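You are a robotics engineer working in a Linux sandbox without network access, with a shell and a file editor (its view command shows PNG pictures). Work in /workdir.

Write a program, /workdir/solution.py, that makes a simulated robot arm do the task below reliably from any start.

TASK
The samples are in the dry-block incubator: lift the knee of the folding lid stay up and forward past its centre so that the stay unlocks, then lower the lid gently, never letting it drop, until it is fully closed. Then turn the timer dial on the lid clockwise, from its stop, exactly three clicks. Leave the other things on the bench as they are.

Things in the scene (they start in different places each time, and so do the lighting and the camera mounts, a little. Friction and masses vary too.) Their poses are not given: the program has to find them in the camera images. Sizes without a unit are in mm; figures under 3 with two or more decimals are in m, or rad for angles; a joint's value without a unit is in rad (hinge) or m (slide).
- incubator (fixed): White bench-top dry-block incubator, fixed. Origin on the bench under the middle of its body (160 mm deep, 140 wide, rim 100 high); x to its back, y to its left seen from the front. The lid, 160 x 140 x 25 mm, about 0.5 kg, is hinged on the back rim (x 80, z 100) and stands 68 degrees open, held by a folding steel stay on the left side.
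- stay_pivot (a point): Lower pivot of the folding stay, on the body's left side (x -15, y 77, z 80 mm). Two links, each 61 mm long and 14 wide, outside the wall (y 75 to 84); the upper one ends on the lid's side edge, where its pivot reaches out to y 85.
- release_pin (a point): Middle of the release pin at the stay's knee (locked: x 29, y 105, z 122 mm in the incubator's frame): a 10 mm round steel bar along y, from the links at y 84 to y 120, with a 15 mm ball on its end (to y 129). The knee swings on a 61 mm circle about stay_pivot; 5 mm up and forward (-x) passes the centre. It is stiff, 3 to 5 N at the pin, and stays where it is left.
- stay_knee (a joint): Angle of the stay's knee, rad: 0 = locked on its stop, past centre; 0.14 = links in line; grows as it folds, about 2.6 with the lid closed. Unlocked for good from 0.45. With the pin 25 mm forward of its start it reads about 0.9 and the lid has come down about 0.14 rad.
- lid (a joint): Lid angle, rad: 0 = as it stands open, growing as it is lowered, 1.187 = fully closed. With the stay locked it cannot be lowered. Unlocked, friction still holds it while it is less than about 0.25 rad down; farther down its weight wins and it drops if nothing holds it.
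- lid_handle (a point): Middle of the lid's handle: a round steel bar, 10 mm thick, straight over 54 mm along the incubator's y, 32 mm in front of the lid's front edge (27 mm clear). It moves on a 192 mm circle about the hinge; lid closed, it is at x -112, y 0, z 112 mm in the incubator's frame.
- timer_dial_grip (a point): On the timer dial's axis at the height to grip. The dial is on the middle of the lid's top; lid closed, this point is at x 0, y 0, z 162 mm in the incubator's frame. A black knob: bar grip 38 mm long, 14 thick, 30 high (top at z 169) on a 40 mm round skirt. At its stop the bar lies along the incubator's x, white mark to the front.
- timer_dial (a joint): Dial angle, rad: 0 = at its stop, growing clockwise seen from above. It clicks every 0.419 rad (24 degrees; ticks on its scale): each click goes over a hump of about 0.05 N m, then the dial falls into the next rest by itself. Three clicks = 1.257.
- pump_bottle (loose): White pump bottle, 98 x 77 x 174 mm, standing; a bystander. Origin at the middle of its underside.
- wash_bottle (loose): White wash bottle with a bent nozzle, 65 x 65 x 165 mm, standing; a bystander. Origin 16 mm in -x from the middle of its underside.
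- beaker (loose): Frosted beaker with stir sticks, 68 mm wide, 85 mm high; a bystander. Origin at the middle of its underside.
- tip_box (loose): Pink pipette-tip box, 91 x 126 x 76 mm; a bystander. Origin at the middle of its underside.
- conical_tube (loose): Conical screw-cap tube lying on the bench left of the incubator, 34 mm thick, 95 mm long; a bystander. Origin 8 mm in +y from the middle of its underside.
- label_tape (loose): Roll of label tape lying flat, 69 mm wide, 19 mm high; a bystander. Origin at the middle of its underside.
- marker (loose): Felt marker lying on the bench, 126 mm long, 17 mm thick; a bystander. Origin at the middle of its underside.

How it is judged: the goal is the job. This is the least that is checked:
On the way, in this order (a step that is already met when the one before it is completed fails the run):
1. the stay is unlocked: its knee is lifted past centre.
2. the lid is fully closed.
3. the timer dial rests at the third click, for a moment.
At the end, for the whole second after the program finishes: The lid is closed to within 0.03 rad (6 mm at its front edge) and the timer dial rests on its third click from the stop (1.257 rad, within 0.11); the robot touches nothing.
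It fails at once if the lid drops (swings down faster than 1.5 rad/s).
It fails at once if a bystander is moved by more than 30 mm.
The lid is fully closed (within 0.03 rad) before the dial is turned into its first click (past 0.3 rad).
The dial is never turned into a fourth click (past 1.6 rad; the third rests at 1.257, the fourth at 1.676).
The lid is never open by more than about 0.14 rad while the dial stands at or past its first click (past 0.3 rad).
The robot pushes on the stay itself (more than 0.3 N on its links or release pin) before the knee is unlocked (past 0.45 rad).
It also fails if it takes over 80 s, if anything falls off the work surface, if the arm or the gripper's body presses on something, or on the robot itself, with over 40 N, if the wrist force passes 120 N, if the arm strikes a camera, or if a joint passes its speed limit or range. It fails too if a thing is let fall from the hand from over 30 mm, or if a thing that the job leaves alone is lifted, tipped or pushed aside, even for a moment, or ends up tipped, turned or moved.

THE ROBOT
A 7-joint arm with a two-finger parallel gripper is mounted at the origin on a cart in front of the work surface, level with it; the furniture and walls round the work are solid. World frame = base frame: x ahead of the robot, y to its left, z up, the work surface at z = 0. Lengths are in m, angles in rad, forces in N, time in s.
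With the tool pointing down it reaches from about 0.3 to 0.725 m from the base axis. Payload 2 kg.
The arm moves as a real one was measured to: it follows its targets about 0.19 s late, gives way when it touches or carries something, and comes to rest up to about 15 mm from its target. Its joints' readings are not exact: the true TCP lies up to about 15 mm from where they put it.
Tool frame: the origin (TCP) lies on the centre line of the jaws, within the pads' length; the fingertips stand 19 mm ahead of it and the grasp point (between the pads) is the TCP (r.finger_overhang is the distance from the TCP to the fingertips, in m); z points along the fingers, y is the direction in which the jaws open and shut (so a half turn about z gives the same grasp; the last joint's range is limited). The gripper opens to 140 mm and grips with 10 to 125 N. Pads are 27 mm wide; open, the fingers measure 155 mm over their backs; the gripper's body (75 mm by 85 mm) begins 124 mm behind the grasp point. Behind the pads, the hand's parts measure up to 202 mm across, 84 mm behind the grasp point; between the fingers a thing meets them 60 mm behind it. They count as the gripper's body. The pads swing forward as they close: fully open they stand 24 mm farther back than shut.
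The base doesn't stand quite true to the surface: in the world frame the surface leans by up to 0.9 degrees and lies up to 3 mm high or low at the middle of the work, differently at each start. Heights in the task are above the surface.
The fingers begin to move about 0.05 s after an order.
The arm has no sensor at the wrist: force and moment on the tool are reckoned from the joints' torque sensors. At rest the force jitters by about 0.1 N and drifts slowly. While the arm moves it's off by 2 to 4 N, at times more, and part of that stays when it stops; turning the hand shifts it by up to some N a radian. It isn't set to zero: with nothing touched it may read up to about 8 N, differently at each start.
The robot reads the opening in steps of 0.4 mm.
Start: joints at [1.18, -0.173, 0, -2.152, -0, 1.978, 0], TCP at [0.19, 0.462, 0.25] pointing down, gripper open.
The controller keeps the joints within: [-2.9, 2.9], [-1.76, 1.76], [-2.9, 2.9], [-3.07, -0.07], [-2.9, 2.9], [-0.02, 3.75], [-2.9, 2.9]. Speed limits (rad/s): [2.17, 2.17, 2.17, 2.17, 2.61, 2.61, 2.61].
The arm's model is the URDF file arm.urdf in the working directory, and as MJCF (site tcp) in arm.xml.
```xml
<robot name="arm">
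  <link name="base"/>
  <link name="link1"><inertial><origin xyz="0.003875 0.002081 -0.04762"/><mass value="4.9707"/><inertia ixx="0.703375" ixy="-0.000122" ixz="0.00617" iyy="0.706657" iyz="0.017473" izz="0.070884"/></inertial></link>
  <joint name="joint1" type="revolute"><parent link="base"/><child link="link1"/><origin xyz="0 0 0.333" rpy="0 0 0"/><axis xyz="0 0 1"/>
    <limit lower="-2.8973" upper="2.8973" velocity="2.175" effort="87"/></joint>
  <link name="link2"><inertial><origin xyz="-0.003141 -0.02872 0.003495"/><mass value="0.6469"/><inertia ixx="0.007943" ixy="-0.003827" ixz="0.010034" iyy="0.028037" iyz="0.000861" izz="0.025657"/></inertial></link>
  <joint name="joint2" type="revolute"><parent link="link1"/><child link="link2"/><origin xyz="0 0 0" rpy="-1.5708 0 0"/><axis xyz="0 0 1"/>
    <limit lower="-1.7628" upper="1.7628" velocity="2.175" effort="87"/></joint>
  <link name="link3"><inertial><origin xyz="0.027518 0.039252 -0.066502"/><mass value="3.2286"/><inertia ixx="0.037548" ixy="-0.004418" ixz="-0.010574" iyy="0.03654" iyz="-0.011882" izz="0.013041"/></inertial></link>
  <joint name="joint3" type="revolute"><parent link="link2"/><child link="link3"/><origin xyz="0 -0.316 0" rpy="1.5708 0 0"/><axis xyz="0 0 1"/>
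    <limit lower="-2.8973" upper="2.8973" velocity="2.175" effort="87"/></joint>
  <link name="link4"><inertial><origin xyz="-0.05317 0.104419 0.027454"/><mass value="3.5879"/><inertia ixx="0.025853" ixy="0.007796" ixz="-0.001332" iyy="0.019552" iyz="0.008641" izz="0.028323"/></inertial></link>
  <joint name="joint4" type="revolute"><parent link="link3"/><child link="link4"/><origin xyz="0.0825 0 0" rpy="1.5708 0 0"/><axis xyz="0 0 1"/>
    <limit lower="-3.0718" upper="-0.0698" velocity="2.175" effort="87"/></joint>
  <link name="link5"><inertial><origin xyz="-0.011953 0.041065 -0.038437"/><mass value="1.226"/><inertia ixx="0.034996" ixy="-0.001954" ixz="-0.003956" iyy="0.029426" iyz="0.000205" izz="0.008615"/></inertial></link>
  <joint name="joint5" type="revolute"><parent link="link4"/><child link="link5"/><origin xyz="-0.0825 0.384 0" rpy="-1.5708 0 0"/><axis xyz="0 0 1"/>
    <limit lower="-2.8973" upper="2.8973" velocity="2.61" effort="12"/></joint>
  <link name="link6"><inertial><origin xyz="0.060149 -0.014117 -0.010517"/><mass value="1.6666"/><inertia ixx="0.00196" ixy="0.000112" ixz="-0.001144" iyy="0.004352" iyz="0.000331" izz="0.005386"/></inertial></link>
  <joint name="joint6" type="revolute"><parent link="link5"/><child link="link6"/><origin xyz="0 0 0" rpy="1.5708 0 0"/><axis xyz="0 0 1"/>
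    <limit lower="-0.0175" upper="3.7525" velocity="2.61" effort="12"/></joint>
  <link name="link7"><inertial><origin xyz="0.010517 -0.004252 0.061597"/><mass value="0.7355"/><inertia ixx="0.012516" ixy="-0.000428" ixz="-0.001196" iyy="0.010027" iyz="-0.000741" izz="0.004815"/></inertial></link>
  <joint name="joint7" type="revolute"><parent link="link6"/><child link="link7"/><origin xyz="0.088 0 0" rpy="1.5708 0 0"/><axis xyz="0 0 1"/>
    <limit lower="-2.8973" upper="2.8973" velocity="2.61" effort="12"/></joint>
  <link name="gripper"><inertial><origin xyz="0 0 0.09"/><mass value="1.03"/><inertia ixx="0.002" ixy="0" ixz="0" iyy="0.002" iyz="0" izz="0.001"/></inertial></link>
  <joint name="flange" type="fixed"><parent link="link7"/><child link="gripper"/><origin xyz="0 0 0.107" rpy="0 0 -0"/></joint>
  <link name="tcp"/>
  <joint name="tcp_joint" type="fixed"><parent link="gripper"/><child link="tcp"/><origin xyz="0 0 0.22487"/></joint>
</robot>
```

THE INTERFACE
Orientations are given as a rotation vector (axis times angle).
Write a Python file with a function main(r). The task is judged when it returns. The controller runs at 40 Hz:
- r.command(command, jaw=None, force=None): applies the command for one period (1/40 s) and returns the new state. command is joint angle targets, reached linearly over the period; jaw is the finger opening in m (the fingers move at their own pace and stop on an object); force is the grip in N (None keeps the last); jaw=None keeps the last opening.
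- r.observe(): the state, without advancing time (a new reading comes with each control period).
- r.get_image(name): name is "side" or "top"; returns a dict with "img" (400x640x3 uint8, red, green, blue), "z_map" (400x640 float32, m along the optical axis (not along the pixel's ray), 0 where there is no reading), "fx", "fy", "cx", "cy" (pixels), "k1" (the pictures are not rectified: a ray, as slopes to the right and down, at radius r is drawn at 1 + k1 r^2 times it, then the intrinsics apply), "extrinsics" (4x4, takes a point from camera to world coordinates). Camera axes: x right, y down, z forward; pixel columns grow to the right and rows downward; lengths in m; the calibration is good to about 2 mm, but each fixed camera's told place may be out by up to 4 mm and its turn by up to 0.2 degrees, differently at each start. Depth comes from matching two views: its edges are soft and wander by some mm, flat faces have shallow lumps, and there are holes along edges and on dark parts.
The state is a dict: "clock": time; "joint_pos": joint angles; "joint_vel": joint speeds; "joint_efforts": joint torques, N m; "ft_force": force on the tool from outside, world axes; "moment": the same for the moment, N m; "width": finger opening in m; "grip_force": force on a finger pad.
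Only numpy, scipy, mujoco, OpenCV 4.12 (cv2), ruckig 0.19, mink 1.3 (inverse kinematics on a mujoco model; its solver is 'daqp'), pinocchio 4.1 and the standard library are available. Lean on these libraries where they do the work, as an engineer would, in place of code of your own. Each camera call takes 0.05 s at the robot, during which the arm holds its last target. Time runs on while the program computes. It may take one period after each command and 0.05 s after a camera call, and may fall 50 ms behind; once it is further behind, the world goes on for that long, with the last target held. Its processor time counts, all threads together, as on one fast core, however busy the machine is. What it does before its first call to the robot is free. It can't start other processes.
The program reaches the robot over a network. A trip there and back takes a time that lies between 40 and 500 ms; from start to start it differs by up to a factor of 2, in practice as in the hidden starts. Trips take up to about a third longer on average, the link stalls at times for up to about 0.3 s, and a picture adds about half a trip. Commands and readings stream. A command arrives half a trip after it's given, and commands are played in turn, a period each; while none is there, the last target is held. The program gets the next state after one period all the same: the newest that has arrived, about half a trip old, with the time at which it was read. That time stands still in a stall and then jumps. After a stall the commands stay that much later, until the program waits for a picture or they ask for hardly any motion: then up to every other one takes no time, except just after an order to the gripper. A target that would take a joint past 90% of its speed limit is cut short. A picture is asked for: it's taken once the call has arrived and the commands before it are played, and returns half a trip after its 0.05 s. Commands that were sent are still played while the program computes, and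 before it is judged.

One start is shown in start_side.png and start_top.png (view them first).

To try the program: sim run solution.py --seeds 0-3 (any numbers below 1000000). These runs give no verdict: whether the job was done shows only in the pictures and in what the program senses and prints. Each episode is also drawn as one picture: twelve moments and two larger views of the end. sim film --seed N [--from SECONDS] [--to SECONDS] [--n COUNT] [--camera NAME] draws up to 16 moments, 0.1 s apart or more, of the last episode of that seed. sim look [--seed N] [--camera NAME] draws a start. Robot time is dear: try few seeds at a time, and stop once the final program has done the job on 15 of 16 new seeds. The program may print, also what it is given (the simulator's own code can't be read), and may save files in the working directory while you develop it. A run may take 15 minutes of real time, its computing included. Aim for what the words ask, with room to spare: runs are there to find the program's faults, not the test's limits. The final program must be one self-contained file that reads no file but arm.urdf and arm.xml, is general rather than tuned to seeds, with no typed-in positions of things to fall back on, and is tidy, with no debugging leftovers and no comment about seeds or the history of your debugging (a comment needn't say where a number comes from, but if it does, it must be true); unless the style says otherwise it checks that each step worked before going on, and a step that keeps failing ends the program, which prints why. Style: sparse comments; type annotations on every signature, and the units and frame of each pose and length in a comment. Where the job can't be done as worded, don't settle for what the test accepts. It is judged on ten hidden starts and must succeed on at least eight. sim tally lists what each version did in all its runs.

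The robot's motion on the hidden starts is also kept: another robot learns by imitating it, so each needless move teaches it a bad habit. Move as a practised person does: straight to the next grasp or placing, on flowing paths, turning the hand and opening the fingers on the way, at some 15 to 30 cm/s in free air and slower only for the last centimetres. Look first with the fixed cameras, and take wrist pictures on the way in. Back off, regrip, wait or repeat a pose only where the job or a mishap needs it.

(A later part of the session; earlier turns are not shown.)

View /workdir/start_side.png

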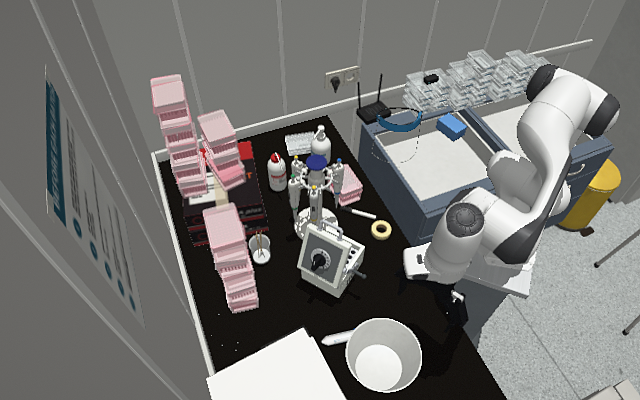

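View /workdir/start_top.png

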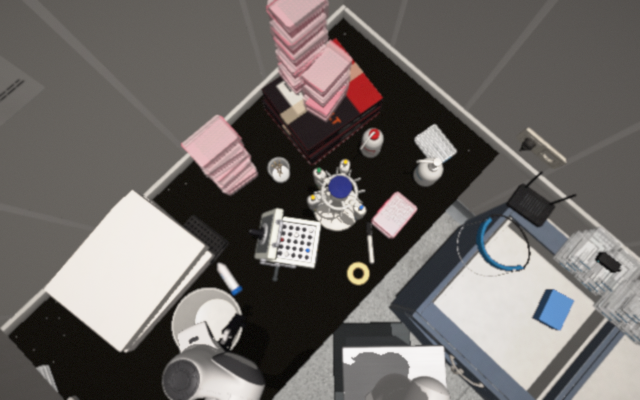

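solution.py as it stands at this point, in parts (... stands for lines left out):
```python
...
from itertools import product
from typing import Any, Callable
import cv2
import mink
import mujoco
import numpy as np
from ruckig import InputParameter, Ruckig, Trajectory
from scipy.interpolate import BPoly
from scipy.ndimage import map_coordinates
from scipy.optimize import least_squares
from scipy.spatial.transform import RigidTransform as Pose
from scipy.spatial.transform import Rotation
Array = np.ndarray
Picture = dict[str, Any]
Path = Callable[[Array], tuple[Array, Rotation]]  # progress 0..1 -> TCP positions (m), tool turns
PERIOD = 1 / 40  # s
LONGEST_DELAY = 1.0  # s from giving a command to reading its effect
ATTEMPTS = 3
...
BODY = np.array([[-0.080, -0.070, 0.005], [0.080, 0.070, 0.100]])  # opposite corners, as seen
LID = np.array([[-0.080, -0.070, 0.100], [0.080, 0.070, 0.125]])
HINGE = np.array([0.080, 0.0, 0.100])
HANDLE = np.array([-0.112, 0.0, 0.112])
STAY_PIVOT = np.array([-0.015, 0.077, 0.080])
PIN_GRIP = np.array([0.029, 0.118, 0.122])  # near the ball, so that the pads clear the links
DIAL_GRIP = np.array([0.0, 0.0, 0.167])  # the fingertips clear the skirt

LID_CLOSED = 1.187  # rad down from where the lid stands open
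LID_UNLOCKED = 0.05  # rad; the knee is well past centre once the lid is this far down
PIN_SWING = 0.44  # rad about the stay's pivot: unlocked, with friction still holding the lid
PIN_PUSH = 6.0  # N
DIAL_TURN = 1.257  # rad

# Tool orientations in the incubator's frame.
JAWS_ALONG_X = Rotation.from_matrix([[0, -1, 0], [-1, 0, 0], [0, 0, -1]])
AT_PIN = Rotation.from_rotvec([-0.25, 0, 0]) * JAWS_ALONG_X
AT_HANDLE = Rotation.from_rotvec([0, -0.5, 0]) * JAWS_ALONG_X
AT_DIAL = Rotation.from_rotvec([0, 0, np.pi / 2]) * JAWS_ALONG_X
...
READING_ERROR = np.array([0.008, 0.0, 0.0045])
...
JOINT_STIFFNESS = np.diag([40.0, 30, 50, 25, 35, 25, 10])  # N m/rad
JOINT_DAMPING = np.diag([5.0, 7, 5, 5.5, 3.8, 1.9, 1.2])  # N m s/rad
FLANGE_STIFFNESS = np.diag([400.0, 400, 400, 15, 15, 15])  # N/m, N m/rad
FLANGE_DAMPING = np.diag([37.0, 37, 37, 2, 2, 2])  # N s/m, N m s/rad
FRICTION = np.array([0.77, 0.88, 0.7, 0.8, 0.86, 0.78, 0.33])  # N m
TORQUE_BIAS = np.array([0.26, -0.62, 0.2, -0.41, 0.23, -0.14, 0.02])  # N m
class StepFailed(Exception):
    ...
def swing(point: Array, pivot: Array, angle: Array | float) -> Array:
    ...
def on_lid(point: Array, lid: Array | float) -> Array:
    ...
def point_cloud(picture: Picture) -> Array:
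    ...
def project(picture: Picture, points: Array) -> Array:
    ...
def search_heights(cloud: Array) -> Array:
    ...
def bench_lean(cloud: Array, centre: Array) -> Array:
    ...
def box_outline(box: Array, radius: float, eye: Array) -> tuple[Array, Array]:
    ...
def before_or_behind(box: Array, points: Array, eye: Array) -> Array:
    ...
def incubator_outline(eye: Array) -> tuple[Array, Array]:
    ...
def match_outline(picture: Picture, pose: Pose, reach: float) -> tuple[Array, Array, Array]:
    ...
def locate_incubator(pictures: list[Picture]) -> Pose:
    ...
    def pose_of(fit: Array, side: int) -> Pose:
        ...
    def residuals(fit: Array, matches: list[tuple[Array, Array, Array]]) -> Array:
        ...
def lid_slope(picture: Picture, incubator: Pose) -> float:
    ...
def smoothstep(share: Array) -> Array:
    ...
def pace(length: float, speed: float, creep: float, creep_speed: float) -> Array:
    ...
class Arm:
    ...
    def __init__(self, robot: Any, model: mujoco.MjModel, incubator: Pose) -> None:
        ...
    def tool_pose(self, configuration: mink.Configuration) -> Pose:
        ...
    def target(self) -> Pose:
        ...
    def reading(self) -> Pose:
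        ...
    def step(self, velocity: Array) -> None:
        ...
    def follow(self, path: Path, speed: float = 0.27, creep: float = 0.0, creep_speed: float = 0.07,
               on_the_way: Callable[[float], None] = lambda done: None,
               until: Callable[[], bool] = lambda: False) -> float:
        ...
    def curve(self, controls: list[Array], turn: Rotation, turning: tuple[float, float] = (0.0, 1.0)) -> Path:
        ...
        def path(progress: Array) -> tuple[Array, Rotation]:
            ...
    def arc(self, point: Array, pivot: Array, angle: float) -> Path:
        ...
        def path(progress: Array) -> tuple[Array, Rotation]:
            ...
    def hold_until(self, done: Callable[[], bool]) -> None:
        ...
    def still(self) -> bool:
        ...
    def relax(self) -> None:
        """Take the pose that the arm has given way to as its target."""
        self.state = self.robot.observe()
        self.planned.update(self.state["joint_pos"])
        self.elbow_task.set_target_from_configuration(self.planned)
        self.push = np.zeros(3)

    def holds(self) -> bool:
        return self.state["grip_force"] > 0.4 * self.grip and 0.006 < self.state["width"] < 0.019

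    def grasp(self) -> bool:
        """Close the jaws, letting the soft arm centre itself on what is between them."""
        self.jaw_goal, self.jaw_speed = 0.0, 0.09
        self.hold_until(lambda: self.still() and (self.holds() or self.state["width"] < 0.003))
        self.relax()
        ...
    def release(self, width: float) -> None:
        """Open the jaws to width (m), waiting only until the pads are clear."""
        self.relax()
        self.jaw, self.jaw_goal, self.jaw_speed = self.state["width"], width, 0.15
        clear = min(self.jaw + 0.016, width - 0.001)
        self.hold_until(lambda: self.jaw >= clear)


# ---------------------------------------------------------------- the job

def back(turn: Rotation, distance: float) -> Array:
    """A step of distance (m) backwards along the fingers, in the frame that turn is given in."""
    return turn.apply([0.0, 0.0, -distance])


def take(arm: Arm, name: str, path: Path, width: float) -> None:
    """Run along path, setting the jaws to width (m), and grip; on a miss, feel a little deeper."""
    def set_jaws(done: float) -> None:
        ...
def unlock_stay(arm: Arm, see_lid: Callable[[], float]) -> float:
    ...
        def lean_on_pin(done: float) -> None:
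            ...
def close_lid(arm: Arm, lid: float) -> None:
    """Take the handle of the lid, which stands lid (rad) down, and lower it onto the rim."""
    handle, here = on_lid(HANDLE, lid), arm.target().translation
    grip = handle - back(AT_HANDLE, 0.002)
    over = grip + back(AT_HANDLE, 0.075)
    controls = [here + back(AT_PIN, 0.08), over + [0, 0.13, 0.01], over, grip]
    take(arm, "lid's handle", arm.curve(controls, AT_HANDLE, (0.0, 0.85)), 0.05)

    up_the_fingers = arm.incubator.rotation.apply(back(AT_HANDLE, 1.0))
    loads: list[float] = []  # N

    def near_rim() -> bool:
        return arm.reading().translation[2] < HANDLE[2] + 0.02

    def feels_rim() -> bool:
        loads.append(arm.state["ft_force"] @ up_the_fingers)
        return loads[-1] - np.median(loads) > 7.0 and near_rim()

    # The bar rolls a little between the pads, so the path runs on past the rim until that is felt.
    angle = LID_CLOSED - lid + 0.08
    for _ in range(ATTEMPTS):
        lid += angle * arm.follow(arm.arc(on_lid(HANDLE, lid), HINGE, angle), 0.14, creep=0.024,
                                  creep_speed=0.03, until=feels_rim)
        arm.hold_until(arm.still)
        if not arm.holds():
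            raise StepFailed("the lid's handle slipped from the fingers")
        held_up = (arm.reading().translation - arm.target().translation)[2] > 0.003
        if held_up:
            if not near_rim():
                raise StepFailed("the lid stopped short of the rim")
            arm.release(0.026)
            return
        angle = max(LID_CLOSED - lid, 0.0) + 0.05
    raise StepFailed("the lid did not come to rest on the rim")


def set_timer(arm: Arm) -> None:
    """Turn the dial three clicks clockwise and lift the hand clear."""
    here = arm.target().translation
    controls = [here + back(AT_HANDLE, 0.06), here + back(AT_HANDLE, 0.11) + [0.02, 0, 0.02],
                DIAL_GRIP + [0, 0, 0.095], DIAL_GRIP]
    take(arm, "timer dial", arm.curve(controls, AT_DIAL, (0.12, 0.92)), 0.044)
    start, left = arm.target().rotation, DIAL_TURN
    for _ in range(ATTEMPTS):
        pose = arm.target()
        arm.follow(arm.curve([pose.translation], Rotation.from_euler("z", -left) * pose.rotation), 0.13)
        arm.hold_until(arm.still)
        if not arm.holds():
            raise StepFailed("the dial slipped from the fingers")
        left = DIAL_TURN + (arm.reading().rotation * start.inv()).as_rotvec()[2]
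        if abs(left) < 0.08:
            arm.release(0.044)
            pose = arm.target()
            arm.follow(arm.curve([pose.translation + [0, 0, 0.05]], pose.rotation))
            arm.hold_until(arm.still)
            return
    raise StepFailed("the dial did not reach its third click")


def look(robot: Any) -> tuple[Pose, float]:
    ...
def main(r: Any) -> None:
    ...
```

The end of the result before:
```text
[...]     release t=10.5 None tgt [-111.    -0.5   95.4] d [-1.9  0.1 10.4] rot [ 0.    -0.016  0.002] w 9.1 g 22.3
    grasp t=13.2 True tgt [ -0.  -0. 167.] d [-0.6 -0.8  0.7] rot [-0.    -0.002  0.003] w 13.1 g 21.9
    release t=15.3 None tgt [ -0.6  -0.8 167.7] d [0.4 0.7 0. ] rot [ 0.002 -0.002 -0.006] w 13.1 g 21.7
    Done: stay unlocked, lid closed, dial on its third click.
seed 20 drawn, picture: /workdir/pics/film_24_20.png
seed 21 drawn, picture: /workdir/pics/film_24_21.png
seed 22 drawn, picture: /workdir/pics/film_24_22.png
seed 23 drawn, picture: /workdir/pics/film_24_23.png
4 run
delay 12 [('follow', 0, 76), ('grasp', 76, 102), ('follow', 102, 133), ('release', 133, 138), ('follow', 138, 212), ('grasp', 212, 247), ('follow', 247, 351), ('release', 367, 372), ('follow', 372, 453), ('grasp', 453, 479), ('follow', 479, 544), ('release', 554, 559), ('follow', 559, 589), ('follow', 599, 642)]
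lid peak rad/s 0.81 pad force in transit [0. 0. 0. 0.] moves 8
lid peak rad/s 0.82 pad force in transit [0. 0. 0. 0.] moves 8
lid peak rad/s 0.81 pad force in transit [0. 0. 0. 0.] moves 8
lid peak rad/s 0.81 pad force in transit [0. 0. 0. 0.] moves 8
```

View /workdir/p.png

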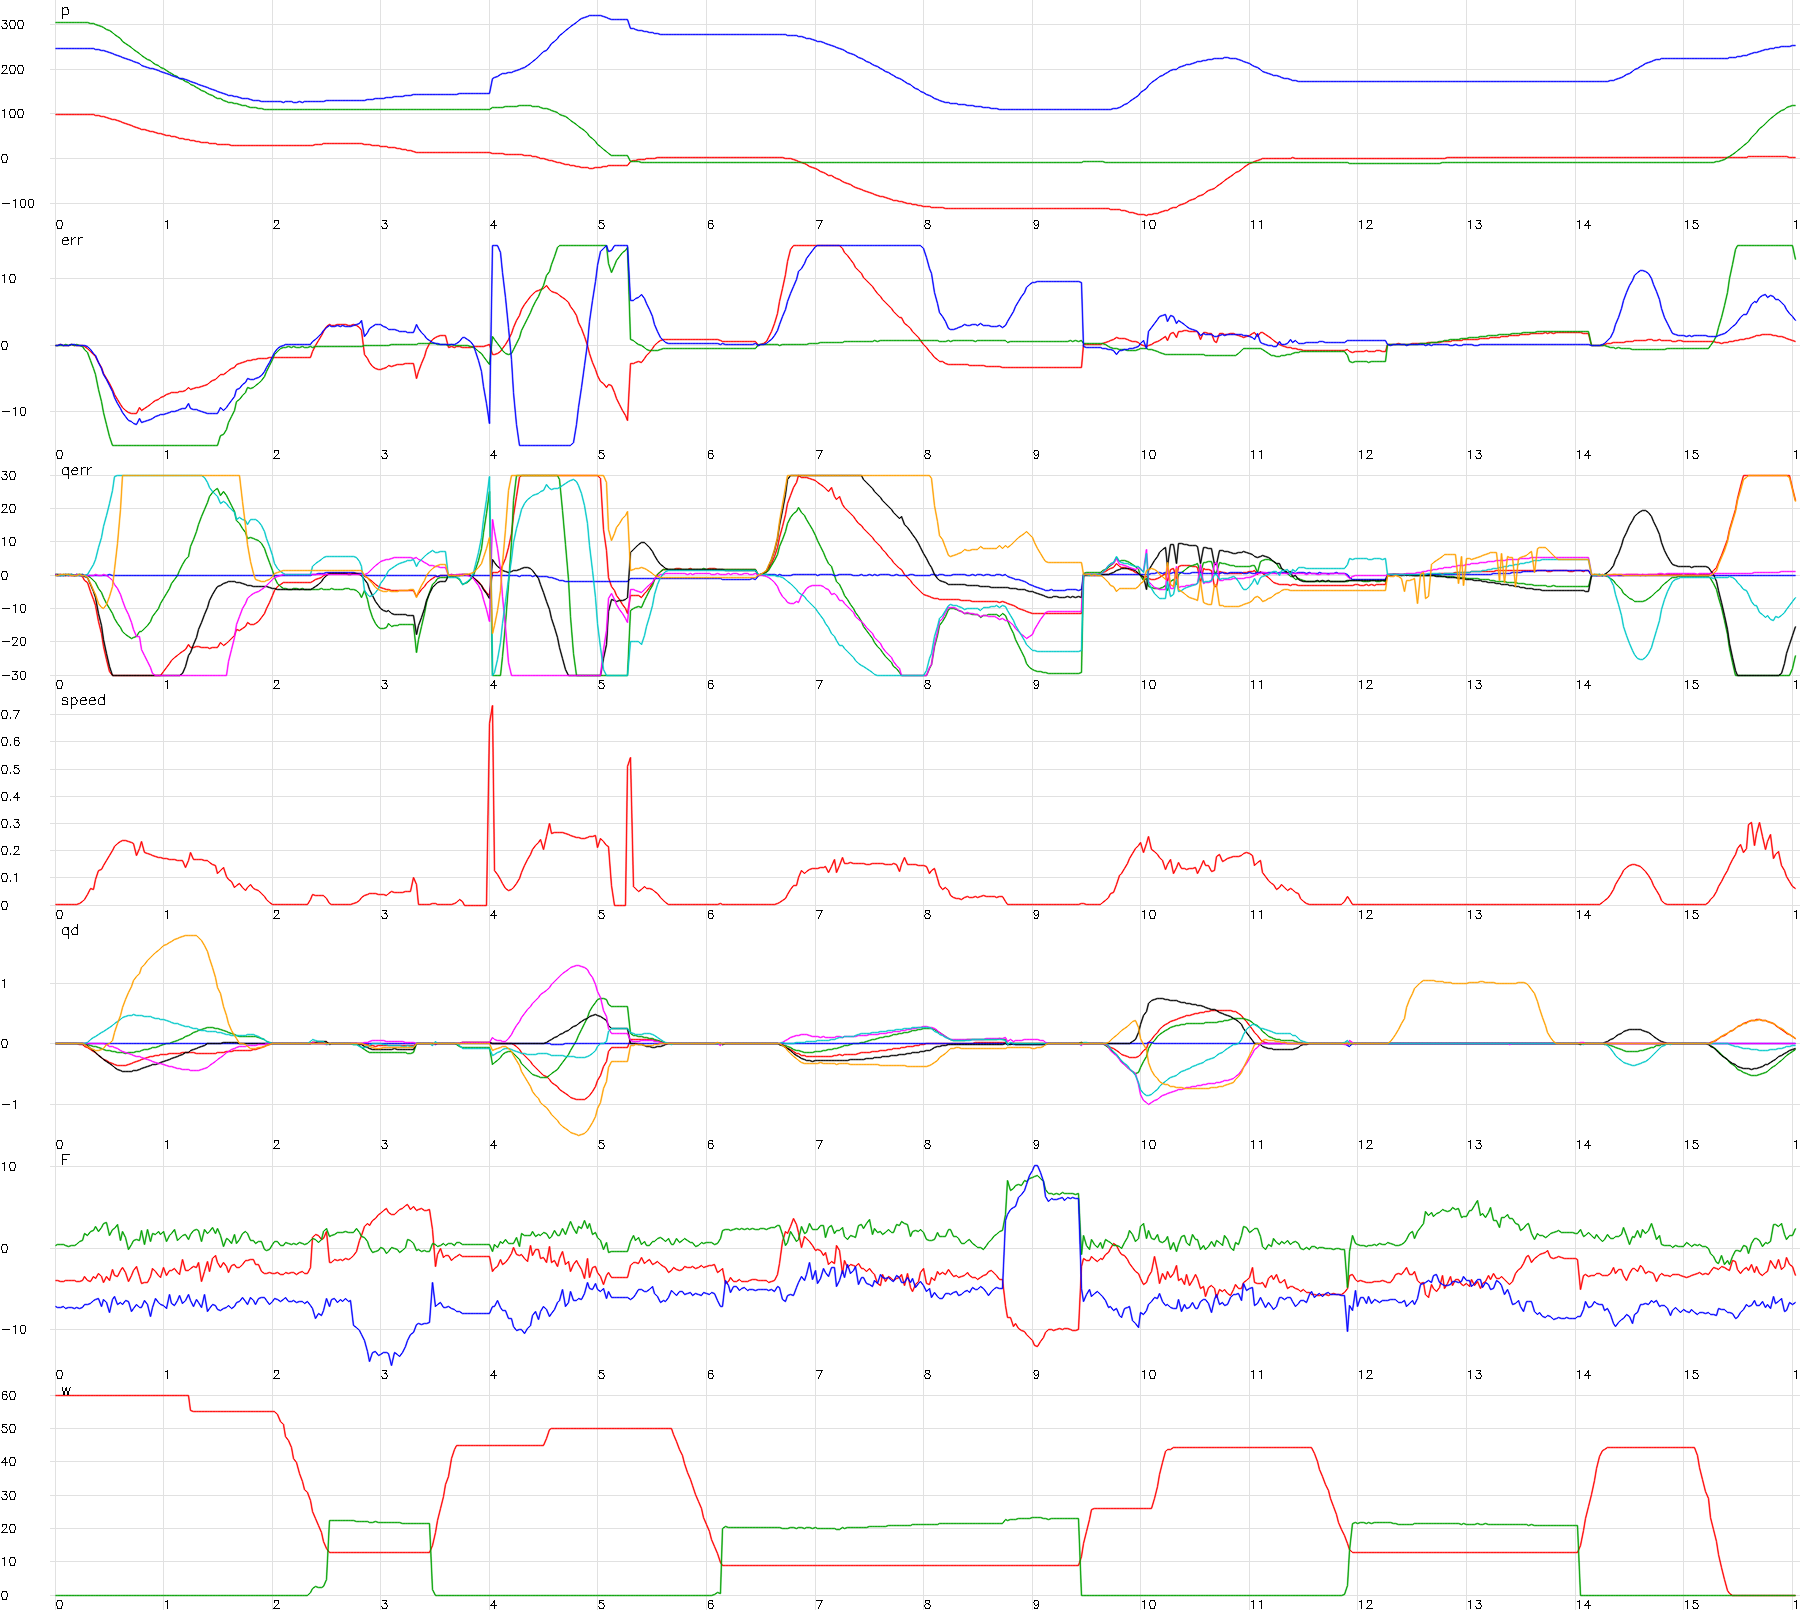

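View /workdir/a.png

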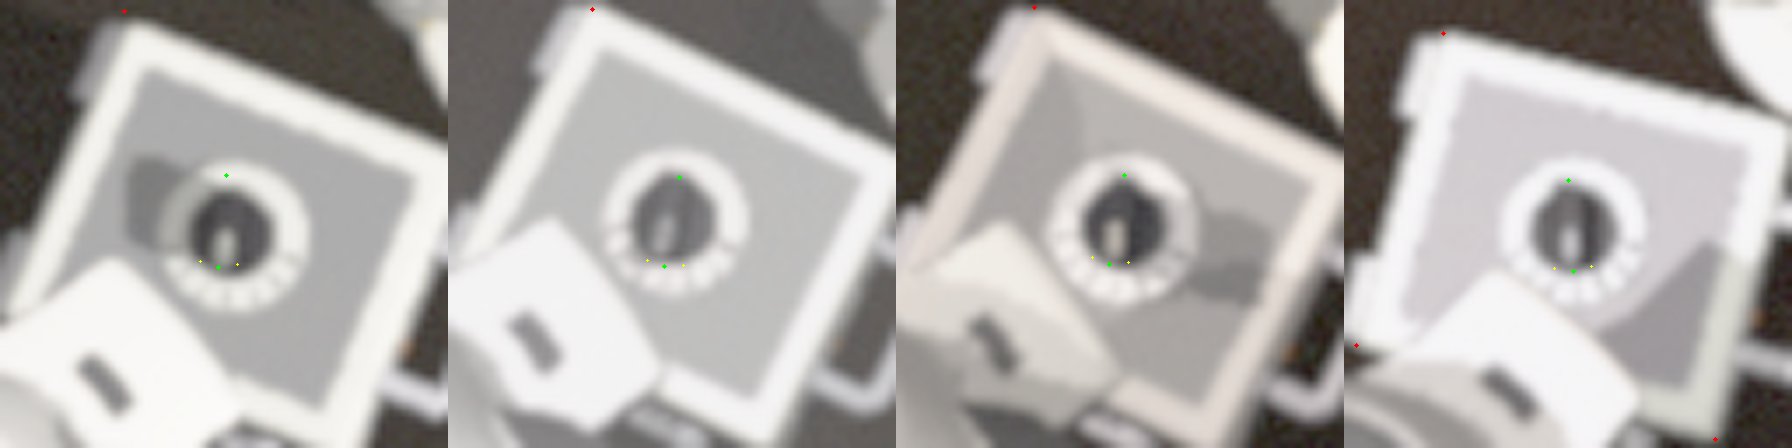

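```bash
cd /workdir; sed -i 's/^PIN_SWING = 0.44/PIN_SWING = 0.46/; s/HINGE, angle), 0.14, creep/HINGE, angle), 0.13, creep/' solution.py
python - <<'E'
s=open('/workdir/solution.py').read()
def R(a,b):
    global s
    assert s.count(a)==1,a
    s=s.replace(a,b)
R("    handle, here = on_lid(HANDLE, lid), arm.target().translation\n    grip = handle - back(AT_HANDLE, 0.002)","    here = arm.target().translation\n    grip = on_lid(HANDLE, lid) - back(AT_HANDLE, 0.002)")
R("# ---------------------------------------------------------------- the job\n","# ---------------------------------------------------------------- the job\n# Positions and lengths below are in m, in the incubator's frame.\n")
R("    def holds(self) -> bool:\n",'    def holds(self) -> bool:\n        """The jaws press on something 0.006 to 0.019 m thick: pin, handle or dial."""\n')
open('/workdir/solution.py','w').write(s)
E
sed -n '205,$p' solution.py; sim run solution.py --seeds 100-107
```

```text
        misses = [((project(picture, pose_of(fit, side).apply(points)) - pixels) * normals).sum(1)
                  for picture, side, (points, pixels, normals) in zip(pictures, (1, -1), matches)]
        return np.r_[np.concatenate(misses) / 0.5, fit[2] / 0.002, fit[4:] / 0.003]

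    fit = np.r_[rough[:2], 0.0, rough[2], np.zeros(3)]
    for reach in (6, 4, 2):
        matches = [match_outline(picture, pose_of(fit, side), reach)
                   for picture, side in zip(pictures, (1, -1))]
        fit = least_squares(residuals, fit, args=(matches,), loss="cauchy", x_scale="jac",
                            max_nfev=10, ftol=1e-4).x
    return pose_of(fit, 0)


def lid_slope(picture: Picture, incubator: Pose) -> float:
    """The lid's angle (rad) from the depth of its top beside the dial, with the camera's bias."""
    x, y, z = (incubator.inv().apply(point_cloud(picture)) - HINGE).T
    radius = np.hypot(x, z)
    top = (abs(y) < 0.055) & (radius > 0.08) & (radius < 0.14) & ((abs(y) > 0.03) | (radius > 0.115))
    thickness = LID[1, 2] - LID[0, 2]
    angles = LID_CLOSED - np.arctan2(z[top], -x[top]) + np.arcsin(thickness / radius[top])
    angles = angles[(angles > -0.25) & (angles < 0.7)]
    if len(angles) < 50:
        raise StepFailed("the open lid is not in the side camera's view")
    return float(np.median(angles))


# ---------------------------------------------------------------- moving

def smoothstep(share: Array) -> Array:
    share = np.clip(share, 0, 1)
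    return share * share * (3 - 2 * share)


def pace(length: float, speed: float, creep: float, creep_speed: float) -> Array:
    """Distance (m) covered at each period, at speed (m/s) but for the last creep (m)."""
    legs = [(length, 0.0, speed)]
    if creep > 0:
        legs = [(length, 0.0, creep_speed)]
        if length > 2 * creep:
            legs.insert(0, (length - creep, creep_speed, speed))
    goal, distances = InputParameter(1), []
    goal.max_acceleration, goal.max_jerk = [0.7], [4.0]
    time = PERIOD
    for end, end_speed, top_speed in legs:
        goal.target_position, goal.target_velocity, goal.max_velocity = [end], [end_speed], [top_speed]
        leg = Trajectory(1)
        Ruckig(1).calculate(goal, leg)
        while time < leg.duration:
            distances.append(leg.at_time(time)[0][0])
            time += PERIOD
        time -= leg.duration
        goal.current_position, goal.current_velocity = [end], [end_speed]
    return np.array(distances + [length])


class Arm:
    """Streams tool paths. Its poses, lengths (m) and forces (N) are in the incubator's frame."""

    def __init__(self, robot: Any, model: mujoco.MjModel, incubator: Pose) -> None:
        self.robot, self.model = robot, model
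        self.incubator = Pose.from_translation(READING_ERROR) * incubator
        self.state = robot.observe()
        self.planned = mink.Configuration(model, self.state["joint_pos"])
        self.sensed = mink.Configuration(model)
        self.tool_task = mink.FrameTask("tcp", "site", position_cost=1.0, orientation_cost=0.5)
        self.elbow_task = mink.PostureTask(model, cost=[0, 0, 0.02, 0, 0, 0, 0])
        self.elbow_task.set_target_from_configuration(self.planned)
        self.limits = [mink.ConfigurationLimit(model)]
        self.velocity = np.zeros(7)  # rad/s, planned
        self.slide = np.zeros(7)  # -1..1, the way each joint is moving
        self.push = np.zeros(3)  # N that the tool is to exert
        self.move_age = 0.0  # s since the latest move began
        self.jaw = self.jaw_goal = self.state["width"]  # m
        self.jaw_speed = 0.2  # m/s
        self.grip = 20.0  # N

    def tool_pose(self, configuration: mink.Configuration) -> Pose:
        in_world = configuration.get_transform_frame_to_world("tcp", "site").as_matrix()
        return self.incubator.inv() * Pose.from_matrix(in_world)

    def target(self) -> Pose:
        return self.tool_pose(self.planned)

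    def reading(self) -> Pose:
        self.sensed.update(self.state["joint_pos"])
        return self.tool_pose(self.sensed)

    def step(self, velocity: Array) -> None:
        """Command the planned joints, moving at velocity (rad/s), led by the servo's deflection."""
        data = self.planned.data
        mujoco.mj_forward(self.model, data)
        flange, tcp, inertial = np.zeros((6, 7)), np.zeros((3, 7)), np.zeros(7)
        mujoco.mj_jacBody(self.model, data, flange[:3], flange[3:], self.model.body("gripper").id)
        mujoco.mj_jacSite(self.model, data, tcp, None, self.model.site("tcp").id)
        mujoco.mj_mulM(self.model, data, inertial, (velocity - self.velocity) / PERIOD)
        self.velocity, self.move_age = velocity, self.move_age + PERIOD
        self.slide += 0.5 * (np.tanh(velocity / 0.01) - self.slide)
        torque = (inertial + (JOINT_DAMPING + flange.T @ FLANGE_DAMPING @ flange) @ velocity
                  + FRICTION * self.slide + TORQUE_BIAS + self.incubator.rotation.apply(self.push) @ tcp)
        lead = np.linalg.solve(JOINT_STIFFNESS + flange.T @ FLANGE_STIFFNESS @ flange, torque)
        self.jaw += np.clip(self.jaw_goal - self.jaw, -self.jaw_speed * PERIOD, self.jaw_speed * PERIOD)
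        self.state = self.robot.command(self.planned.q + lead, jaw=float(self.jaw), force=self.grip)

    def follow(self, path: Path, speed: float = 0.27, creep: float = 0.0, creep_speed: float = 0.07,
               on_the_way: Callable[[float], None] = lambda done: None,
               until: Callable[[], bool] = lambda: False) -> float:
        """Run along path at speed (m/s), the last creep (m) at creep_speed; returns the progress made."""
        progress = np.linspace(0, 1, 200)
        positions, turns = path(progress)
        turning = 0.13 * (turns[1:] * turns[:-1].inv()).magnitude()  # a radian counts as 0.13 m
        lengths = np.hypot(np.linalg.norm(np.diff(positions, axis=0), axis=1), turning)
        distance = np.r_[0, np.cumsum(lengths)]
        progress = np.interp(pace(distance[-1], speed, creep, creep_speed), distance, progress)
        poses = self.incubator * Pose.from_components(*path(progress))
        self.move_age = 0.0
        for done, pose in zip(progress, poses.as_matrix()):
            before = self.planned.q
            self.tool_task.set_target(mink.SE3.from_matrix(pose))
            for _ in range(2):
                change = mink.solve_ik(self.planned, [self.tool_task, self.elbow_task], 1.0, "daqp",
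                                       damping=1e-6, limits=self.limits)
                self.planned.integrate_inplace(change, 1.0)
            on_the_way(done)
            self.step((self.planned.q - before) / PERIOD)
            if until():
                return float(done)
        return 1.0

    def curve(self, controls: list[Array], turn: Rotation, turning: tuple[float, float] = (0.0, 1.0)) -> Path:
        """A Bezier path from here by controls (m), reaching turn over the turning span of progress."""
        start = self.target()
        bezier = BPoly(np.array([start.translation, *controls])[:, None], [0, 1])
        change = (turn * start.rotation.inv()).as_rotvec()

        def path(progress: Array) -> tuple[Array, Rotation]:
            share = smoothstep((progress - turning[0]) / (turning[1] - turning[0]))
            return bezier(progress), Rotation.from_rotvec(np.outer(share, change)) * start.rotation
        return path

    def arc(self, point: Array, pivot: Array, angle: float) -> Path:
        """The path from here, without turning, that swings a held point about pivot (m) by angle."""
        start = self.target()

        def path(progress: Array) -> tuple[Array, Rotation]:
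            return (start.translation + swing(point, pivot, angle * progress) - point,
                    Rotation.concatenate([start.rotation] * len(progress)))
        return path

    def hold_until(self, done: Callable[[], bool]) -> None:
        for _ in range(round(2 * LONGEST_DELAY / PERIOD)):
            self.step(np.zeros(7))
            if done():
                return

    def still(self) -> bool:
        """At rest, by a reading that is too new to date from before the latest move."""
        return self.move_age > LONGEST_DELAY and abs(self.state["joint_vel"]).max() < 0.02

    def relax(self) -> None:
        """Take the pose that the arm has given way to as its target."""
        self.state = self.robot.observe()
        self.planned.update(self.state["joint_pos"])
        self.elbow_task.set_target_from_configuration(self.planned)
        self.push = np.zeros(3)

    def holds(self) -> bool:
        """The jaws press on something 0.006 to 0.019 m thick: pin, handle or dial."""
        return self.state["grip_force"] > 0.4 * self.grip and 0.006 < self.state["width"] < 0.019

    def grasp(self) -> bool:
        """Close the jaws, letting the soft arm centre itself on what is between them."""
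        self.jaw_goal, self.jaw_speed = 0.0, 0.09
        self.hold_until(lambda: self.still() and (self.holds() or self.state["width"] < 0.003))
        self.relax()
        return self.holds()

    def release(self, width: float) -> None:
        """Open the jaws to width (m), waiting only until the pads are clear."""
        self.relax()
        self.jaw, self.jaw_goal, self.jaw_speed = self.state["width"], width, 0.15
        clear = min(self.jaw + 0.016, width - 0.001)
        self.hold_until(lambda: self.jaw >= clear)


# ---------------------------------------------------------------- the job
# Positions and lengths below are in m, in the incubator's frame.

def back(turn: Rotation, distance: float) -> Array:
    """A step of distance (m) backwards along the fingers, in the frame that turn is given in."""
    return turn.apply([0.0, 0.0, -distance])


def take(arm: Arm, name: str, path: Path, width: float) -> None:
    """Run along path, setting the jaws to width (m), and grip; on a miss, feel a little deeper."""
    def set_jaws(done: float) -> None:
        if done > 0.3:
            arm.jaw_goal = width

    arm.follow(path, creep=0.012, on_the_way=set_jaws)
    for _ in range(ATTEMPTS - 1):
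        if arm.grasp():
            return
        arm.release(width)
        here = arm.target()
        arm.follow(arm.curve([here.translation - back(here.rotation, 0.007)], here.rotation), 0.05)
    if not arm.grasp():
        raise StepFailed(f"could not grip the {name}")


def unlock_stay(arm: Arm, see_lid: Callable[[], float]) -> float:
    """Lift the knee past centre by its pin; returns the lid's angle (rad)."""
    approach = arm.curve([PIN_GRIP + [0, 0.05, 0.05], PIN_GRIP], AT_PIN, (0.0, 0.92))
    take(arm, "release pin", approach, 0.055)
    swung, angle = 0.0, PIN_SWING
    for _ in range(ATTEMPTS):
        pin = swing(PIN_GRIP, STAY_PIVOT, swung)

        def lean_on_pin(done: float) -> None:
            tangent = np.cross([0, -1, 0], swing(pin, STAY_PIVOT, angle * done) - STAY_PIVOT)
            arm.push = PIN_PUSH * tangent / np.linalg.norm(tangent)

        arm.follow(arm.arc(pin, STAY_PIVOT, angle), 0.05, on_the_way=lean_on_pin)
        lid = see_lid()
        if lid > LID_UNLOCKED:
            arm.release(0.045)
            return lid
        if not arm.holds():
            raise StepFailed("the release pin slipped from the fingers")
        swung, angle = swung + angle, 0.12
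    raise StepFailed("the stay did not unlock")


def close_lid(arm: Arm, lid: float) -> None:
    """Take the handle of the lid, which stands lid (rad) down, and lower it onto the rim."""
    here = arm.target().translation
    grip = on_lid(HANDLE, lid) - back(AT_HANDLE, 0.002)
    over = grip + back(AT_HANDLE, 0.075)
    controls = [here + back(AT_PIN, 0.08), over + [0, 0.13, 0.01], over, grip]
    take(arm, "lid's handle", arm.curve(controls, AT_HANDLE, (0.0, 0.85)), 0.05)

    up_the_fingers = arm.incubator.rotation.apply(back(AT_HANDLE, 1.0))
    loads: list[float] = []  # N

    def near_rim() -> bool:
        return arm.reading().translation[2] < HANDLE[2] + 0.02

    def feels_rim() -> bool:
        loads.append(arm.state["ft_force"] @ up_the_fingers)
        return loads[-1] - np.median(loads) > 7.0 and near_rim()

    # The bar rolls a little between the pads, so the path runs on past the rim until that is felt.
    angle = LID_CLOSED - lid + 0.08
    for _ in range(ATTEMPTS):
        lid += angle * arm.follow(arm.arc(on_lid(HANDLE, lid), HINGE, angle), 0.13, creep=0.024,
                                  creep_speed=0.03, until=feels_rim)
        arm.hold_until(arm.still)
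        if not arm.holds():
            raise StepFailed("the lid's handle slipped from the fingers")
        held_up = (arm.reading().translation - arm.target().translation)[2] > 0.003
        if held_up:
            if not near_rim():
                raise StepFailed("the lid stopped short of the rim")
            arm.release(0.026)
            return
        angle = max(LID_CLOSED - lid, 0.0) + 0.05
    raise StepFailed("the lid did not come to rest on the rim")


def set_timer(arm: Arm) -> None:
    """Turn the dial three clicks clockwise and lift the hand clear."""
    here = arm.target().translation
    controls = [here + back(AT_HANDLE, 0.06), here + back(AT_HANDLE, 0.11) + [0.02, 0, 0.02],
                DIAL_GRIP + [0, 0, 0.095], DIAL_GRIP]
    take(arm, "timer dial", arm.curve(controls, AT_DIAL, (0.12, 0.92)), 0.044)
    start, left = arm.target().rotation, DIAL_TURN
    for _ in range(ATTEMPTS):
        pose = arm.target()
        arm.follow(arm.curve([pose.translation], Rotation.from_euler("z", -left) * pose.rotation), 0.13)
        arm.hold_until(arm.still)
        if not arm.holds():
            raise StepFailed("the dial slipped from the fingers")
        left = DIAL_TURN + (arm.reading().rotation * start.inv()).as_rotvec()[2]
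        if abs(left) < 0.08:
            arm.release(0.044)
            pose = arm.target()
            arm.follow(arm.curve([pose.translation + [0, 0, 0.05]], pose.rotation))
            arm.hold_until(arm.still)
            return
    raise StepFailed("the dial did not reach its third click")


def look(robot: Any) -> tuple[Pose, float]:
    """The incubator's pose (m, to the world frame) and the slope (rad) that its open lid shows."""
    for _ in range(ATTEMPTS):
        top, side = robot.get_image("top"), robot.get_image("side")
        try:
            incubator = locate_incubator([top, side])
            return incubator, lid_slope(side, incubator)
        except StepFailed as reason:
            failure = reason
    raise failure


def main(r: Any) -> None:
    cv2.setNumThreads(1)
    model = mujoco.MjModel.from_xml_path("arm.xml")
    try:
        incubator, open_slope = look(r)
        arm = Arm(r, model, incubator)
        lid = unlock_stay(arm, lambda: lid_slope(r.get_image("side"), incubator) - open_slope)
        close_lid(arm, lid)
        set_timer(arm)
    except StepFailed as reason:
        print(f"Stopped: {reason}.")
    else:
        print("Done: stay unlocked, lid closed, dial on its third click.")
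seed 100: ran (17.37 s, 0.34 s of it while the program computed)
  peaks (forces smoothed over 0.04 s; joint_speed as a share of its limit): {'wrist_N': 20.16, 'joint_speed': 0.73}
  printed:
    Done: stay unlocked, lid closed, dial on its third click.
seed 101: ran (17.9 s, 0.35 s of it while the program computed)
  peaks (forces smoothed over 0.04 s; joint_speed as a share of its limit): {'wrist_N': 20.42, 'joint_speed': 0.69}
  printed:
    Done: stay unlocked, lid closed, dial on its third click.
seed 102: ran (17.67 s, 0.38 s of it while the program computed)
  peaks (forces smoothed over 0.04 s; joint_speed as a share of its limit): {'wrist_N': 21.34, 'joint_speed': 0.72}
  printed:
    Done: stay unlocked, lid closed, dial on its third click.
seed 103: ran (13.43 s, 0.41 s of it while the program computed)
  peaks (forces smoothed over 0.04 s; joint_speed as a share of its limit): {'wrist_N': 25.0, 'joint_speed': 0.72}
  printed:
    Stopped: the lid did not come to rest on the rim.
seed 104: ran (16.57 s, 0.32 s of it while the program computed)
  peaks (forces smoothed over 0.04 s; joint_speed as a share of its limit): {'wrist_N': 18.47, 'joint_speed': 0.69}
  printed:
    Done: stay unlocked, lid closed, dial on its third click.
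seed 105: ran (18.19 s, 0.44 s of it while the program computed)
  peaks (forces smoothed over 0.04 s; joint_speed as a share of its limit): {'wrist_N': 18.97, 'joint_speed': 0.69}
  printed:
    Done: stay unlocked, lid closed, dial on its third click.
seed 106: ran (17.47 s, 0.47 s of it while the program computed)
  peaks (forces smoothed over 0.04 s; joint_speed as a share of its limit): {'wrist_N': 15.16, 'joint_speed': 0.69}
  printed:
    Done: stay unlocked, lid closed, dial on its third click.
seed 107: ran (17.34 s, 0.53 s of it while the program computed)
  peaks (forces smoothed over 0.04 s; joint_speed as a share of its limit): {'wrist_N': 18.35, 'joint_speed': 0.71}
  printed:
    Done: stay unlocked, lid closed, dial on its third click.
seed 100 drawn, picture: /workdir/pics/film_32_100.png
seed 101 drawn, picture: /workdir/pics/film_32_101.png
seed 102 drawn, picture: /workdir/pics/film_32_102.png
seed 103 drawn, picture: /workdir/pics/film_32_103.png
seed 104 drawn, picture: /workdir/pics/film_32_104.png
seed 105 drawn, picture: /workdir/pics/film_32_105.png
seed 106 drawn, picture: /workdir/pics/film_32_106.png
seed 107 drawn, picture: /workdir/pics/film_32_107.png
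8 run
```

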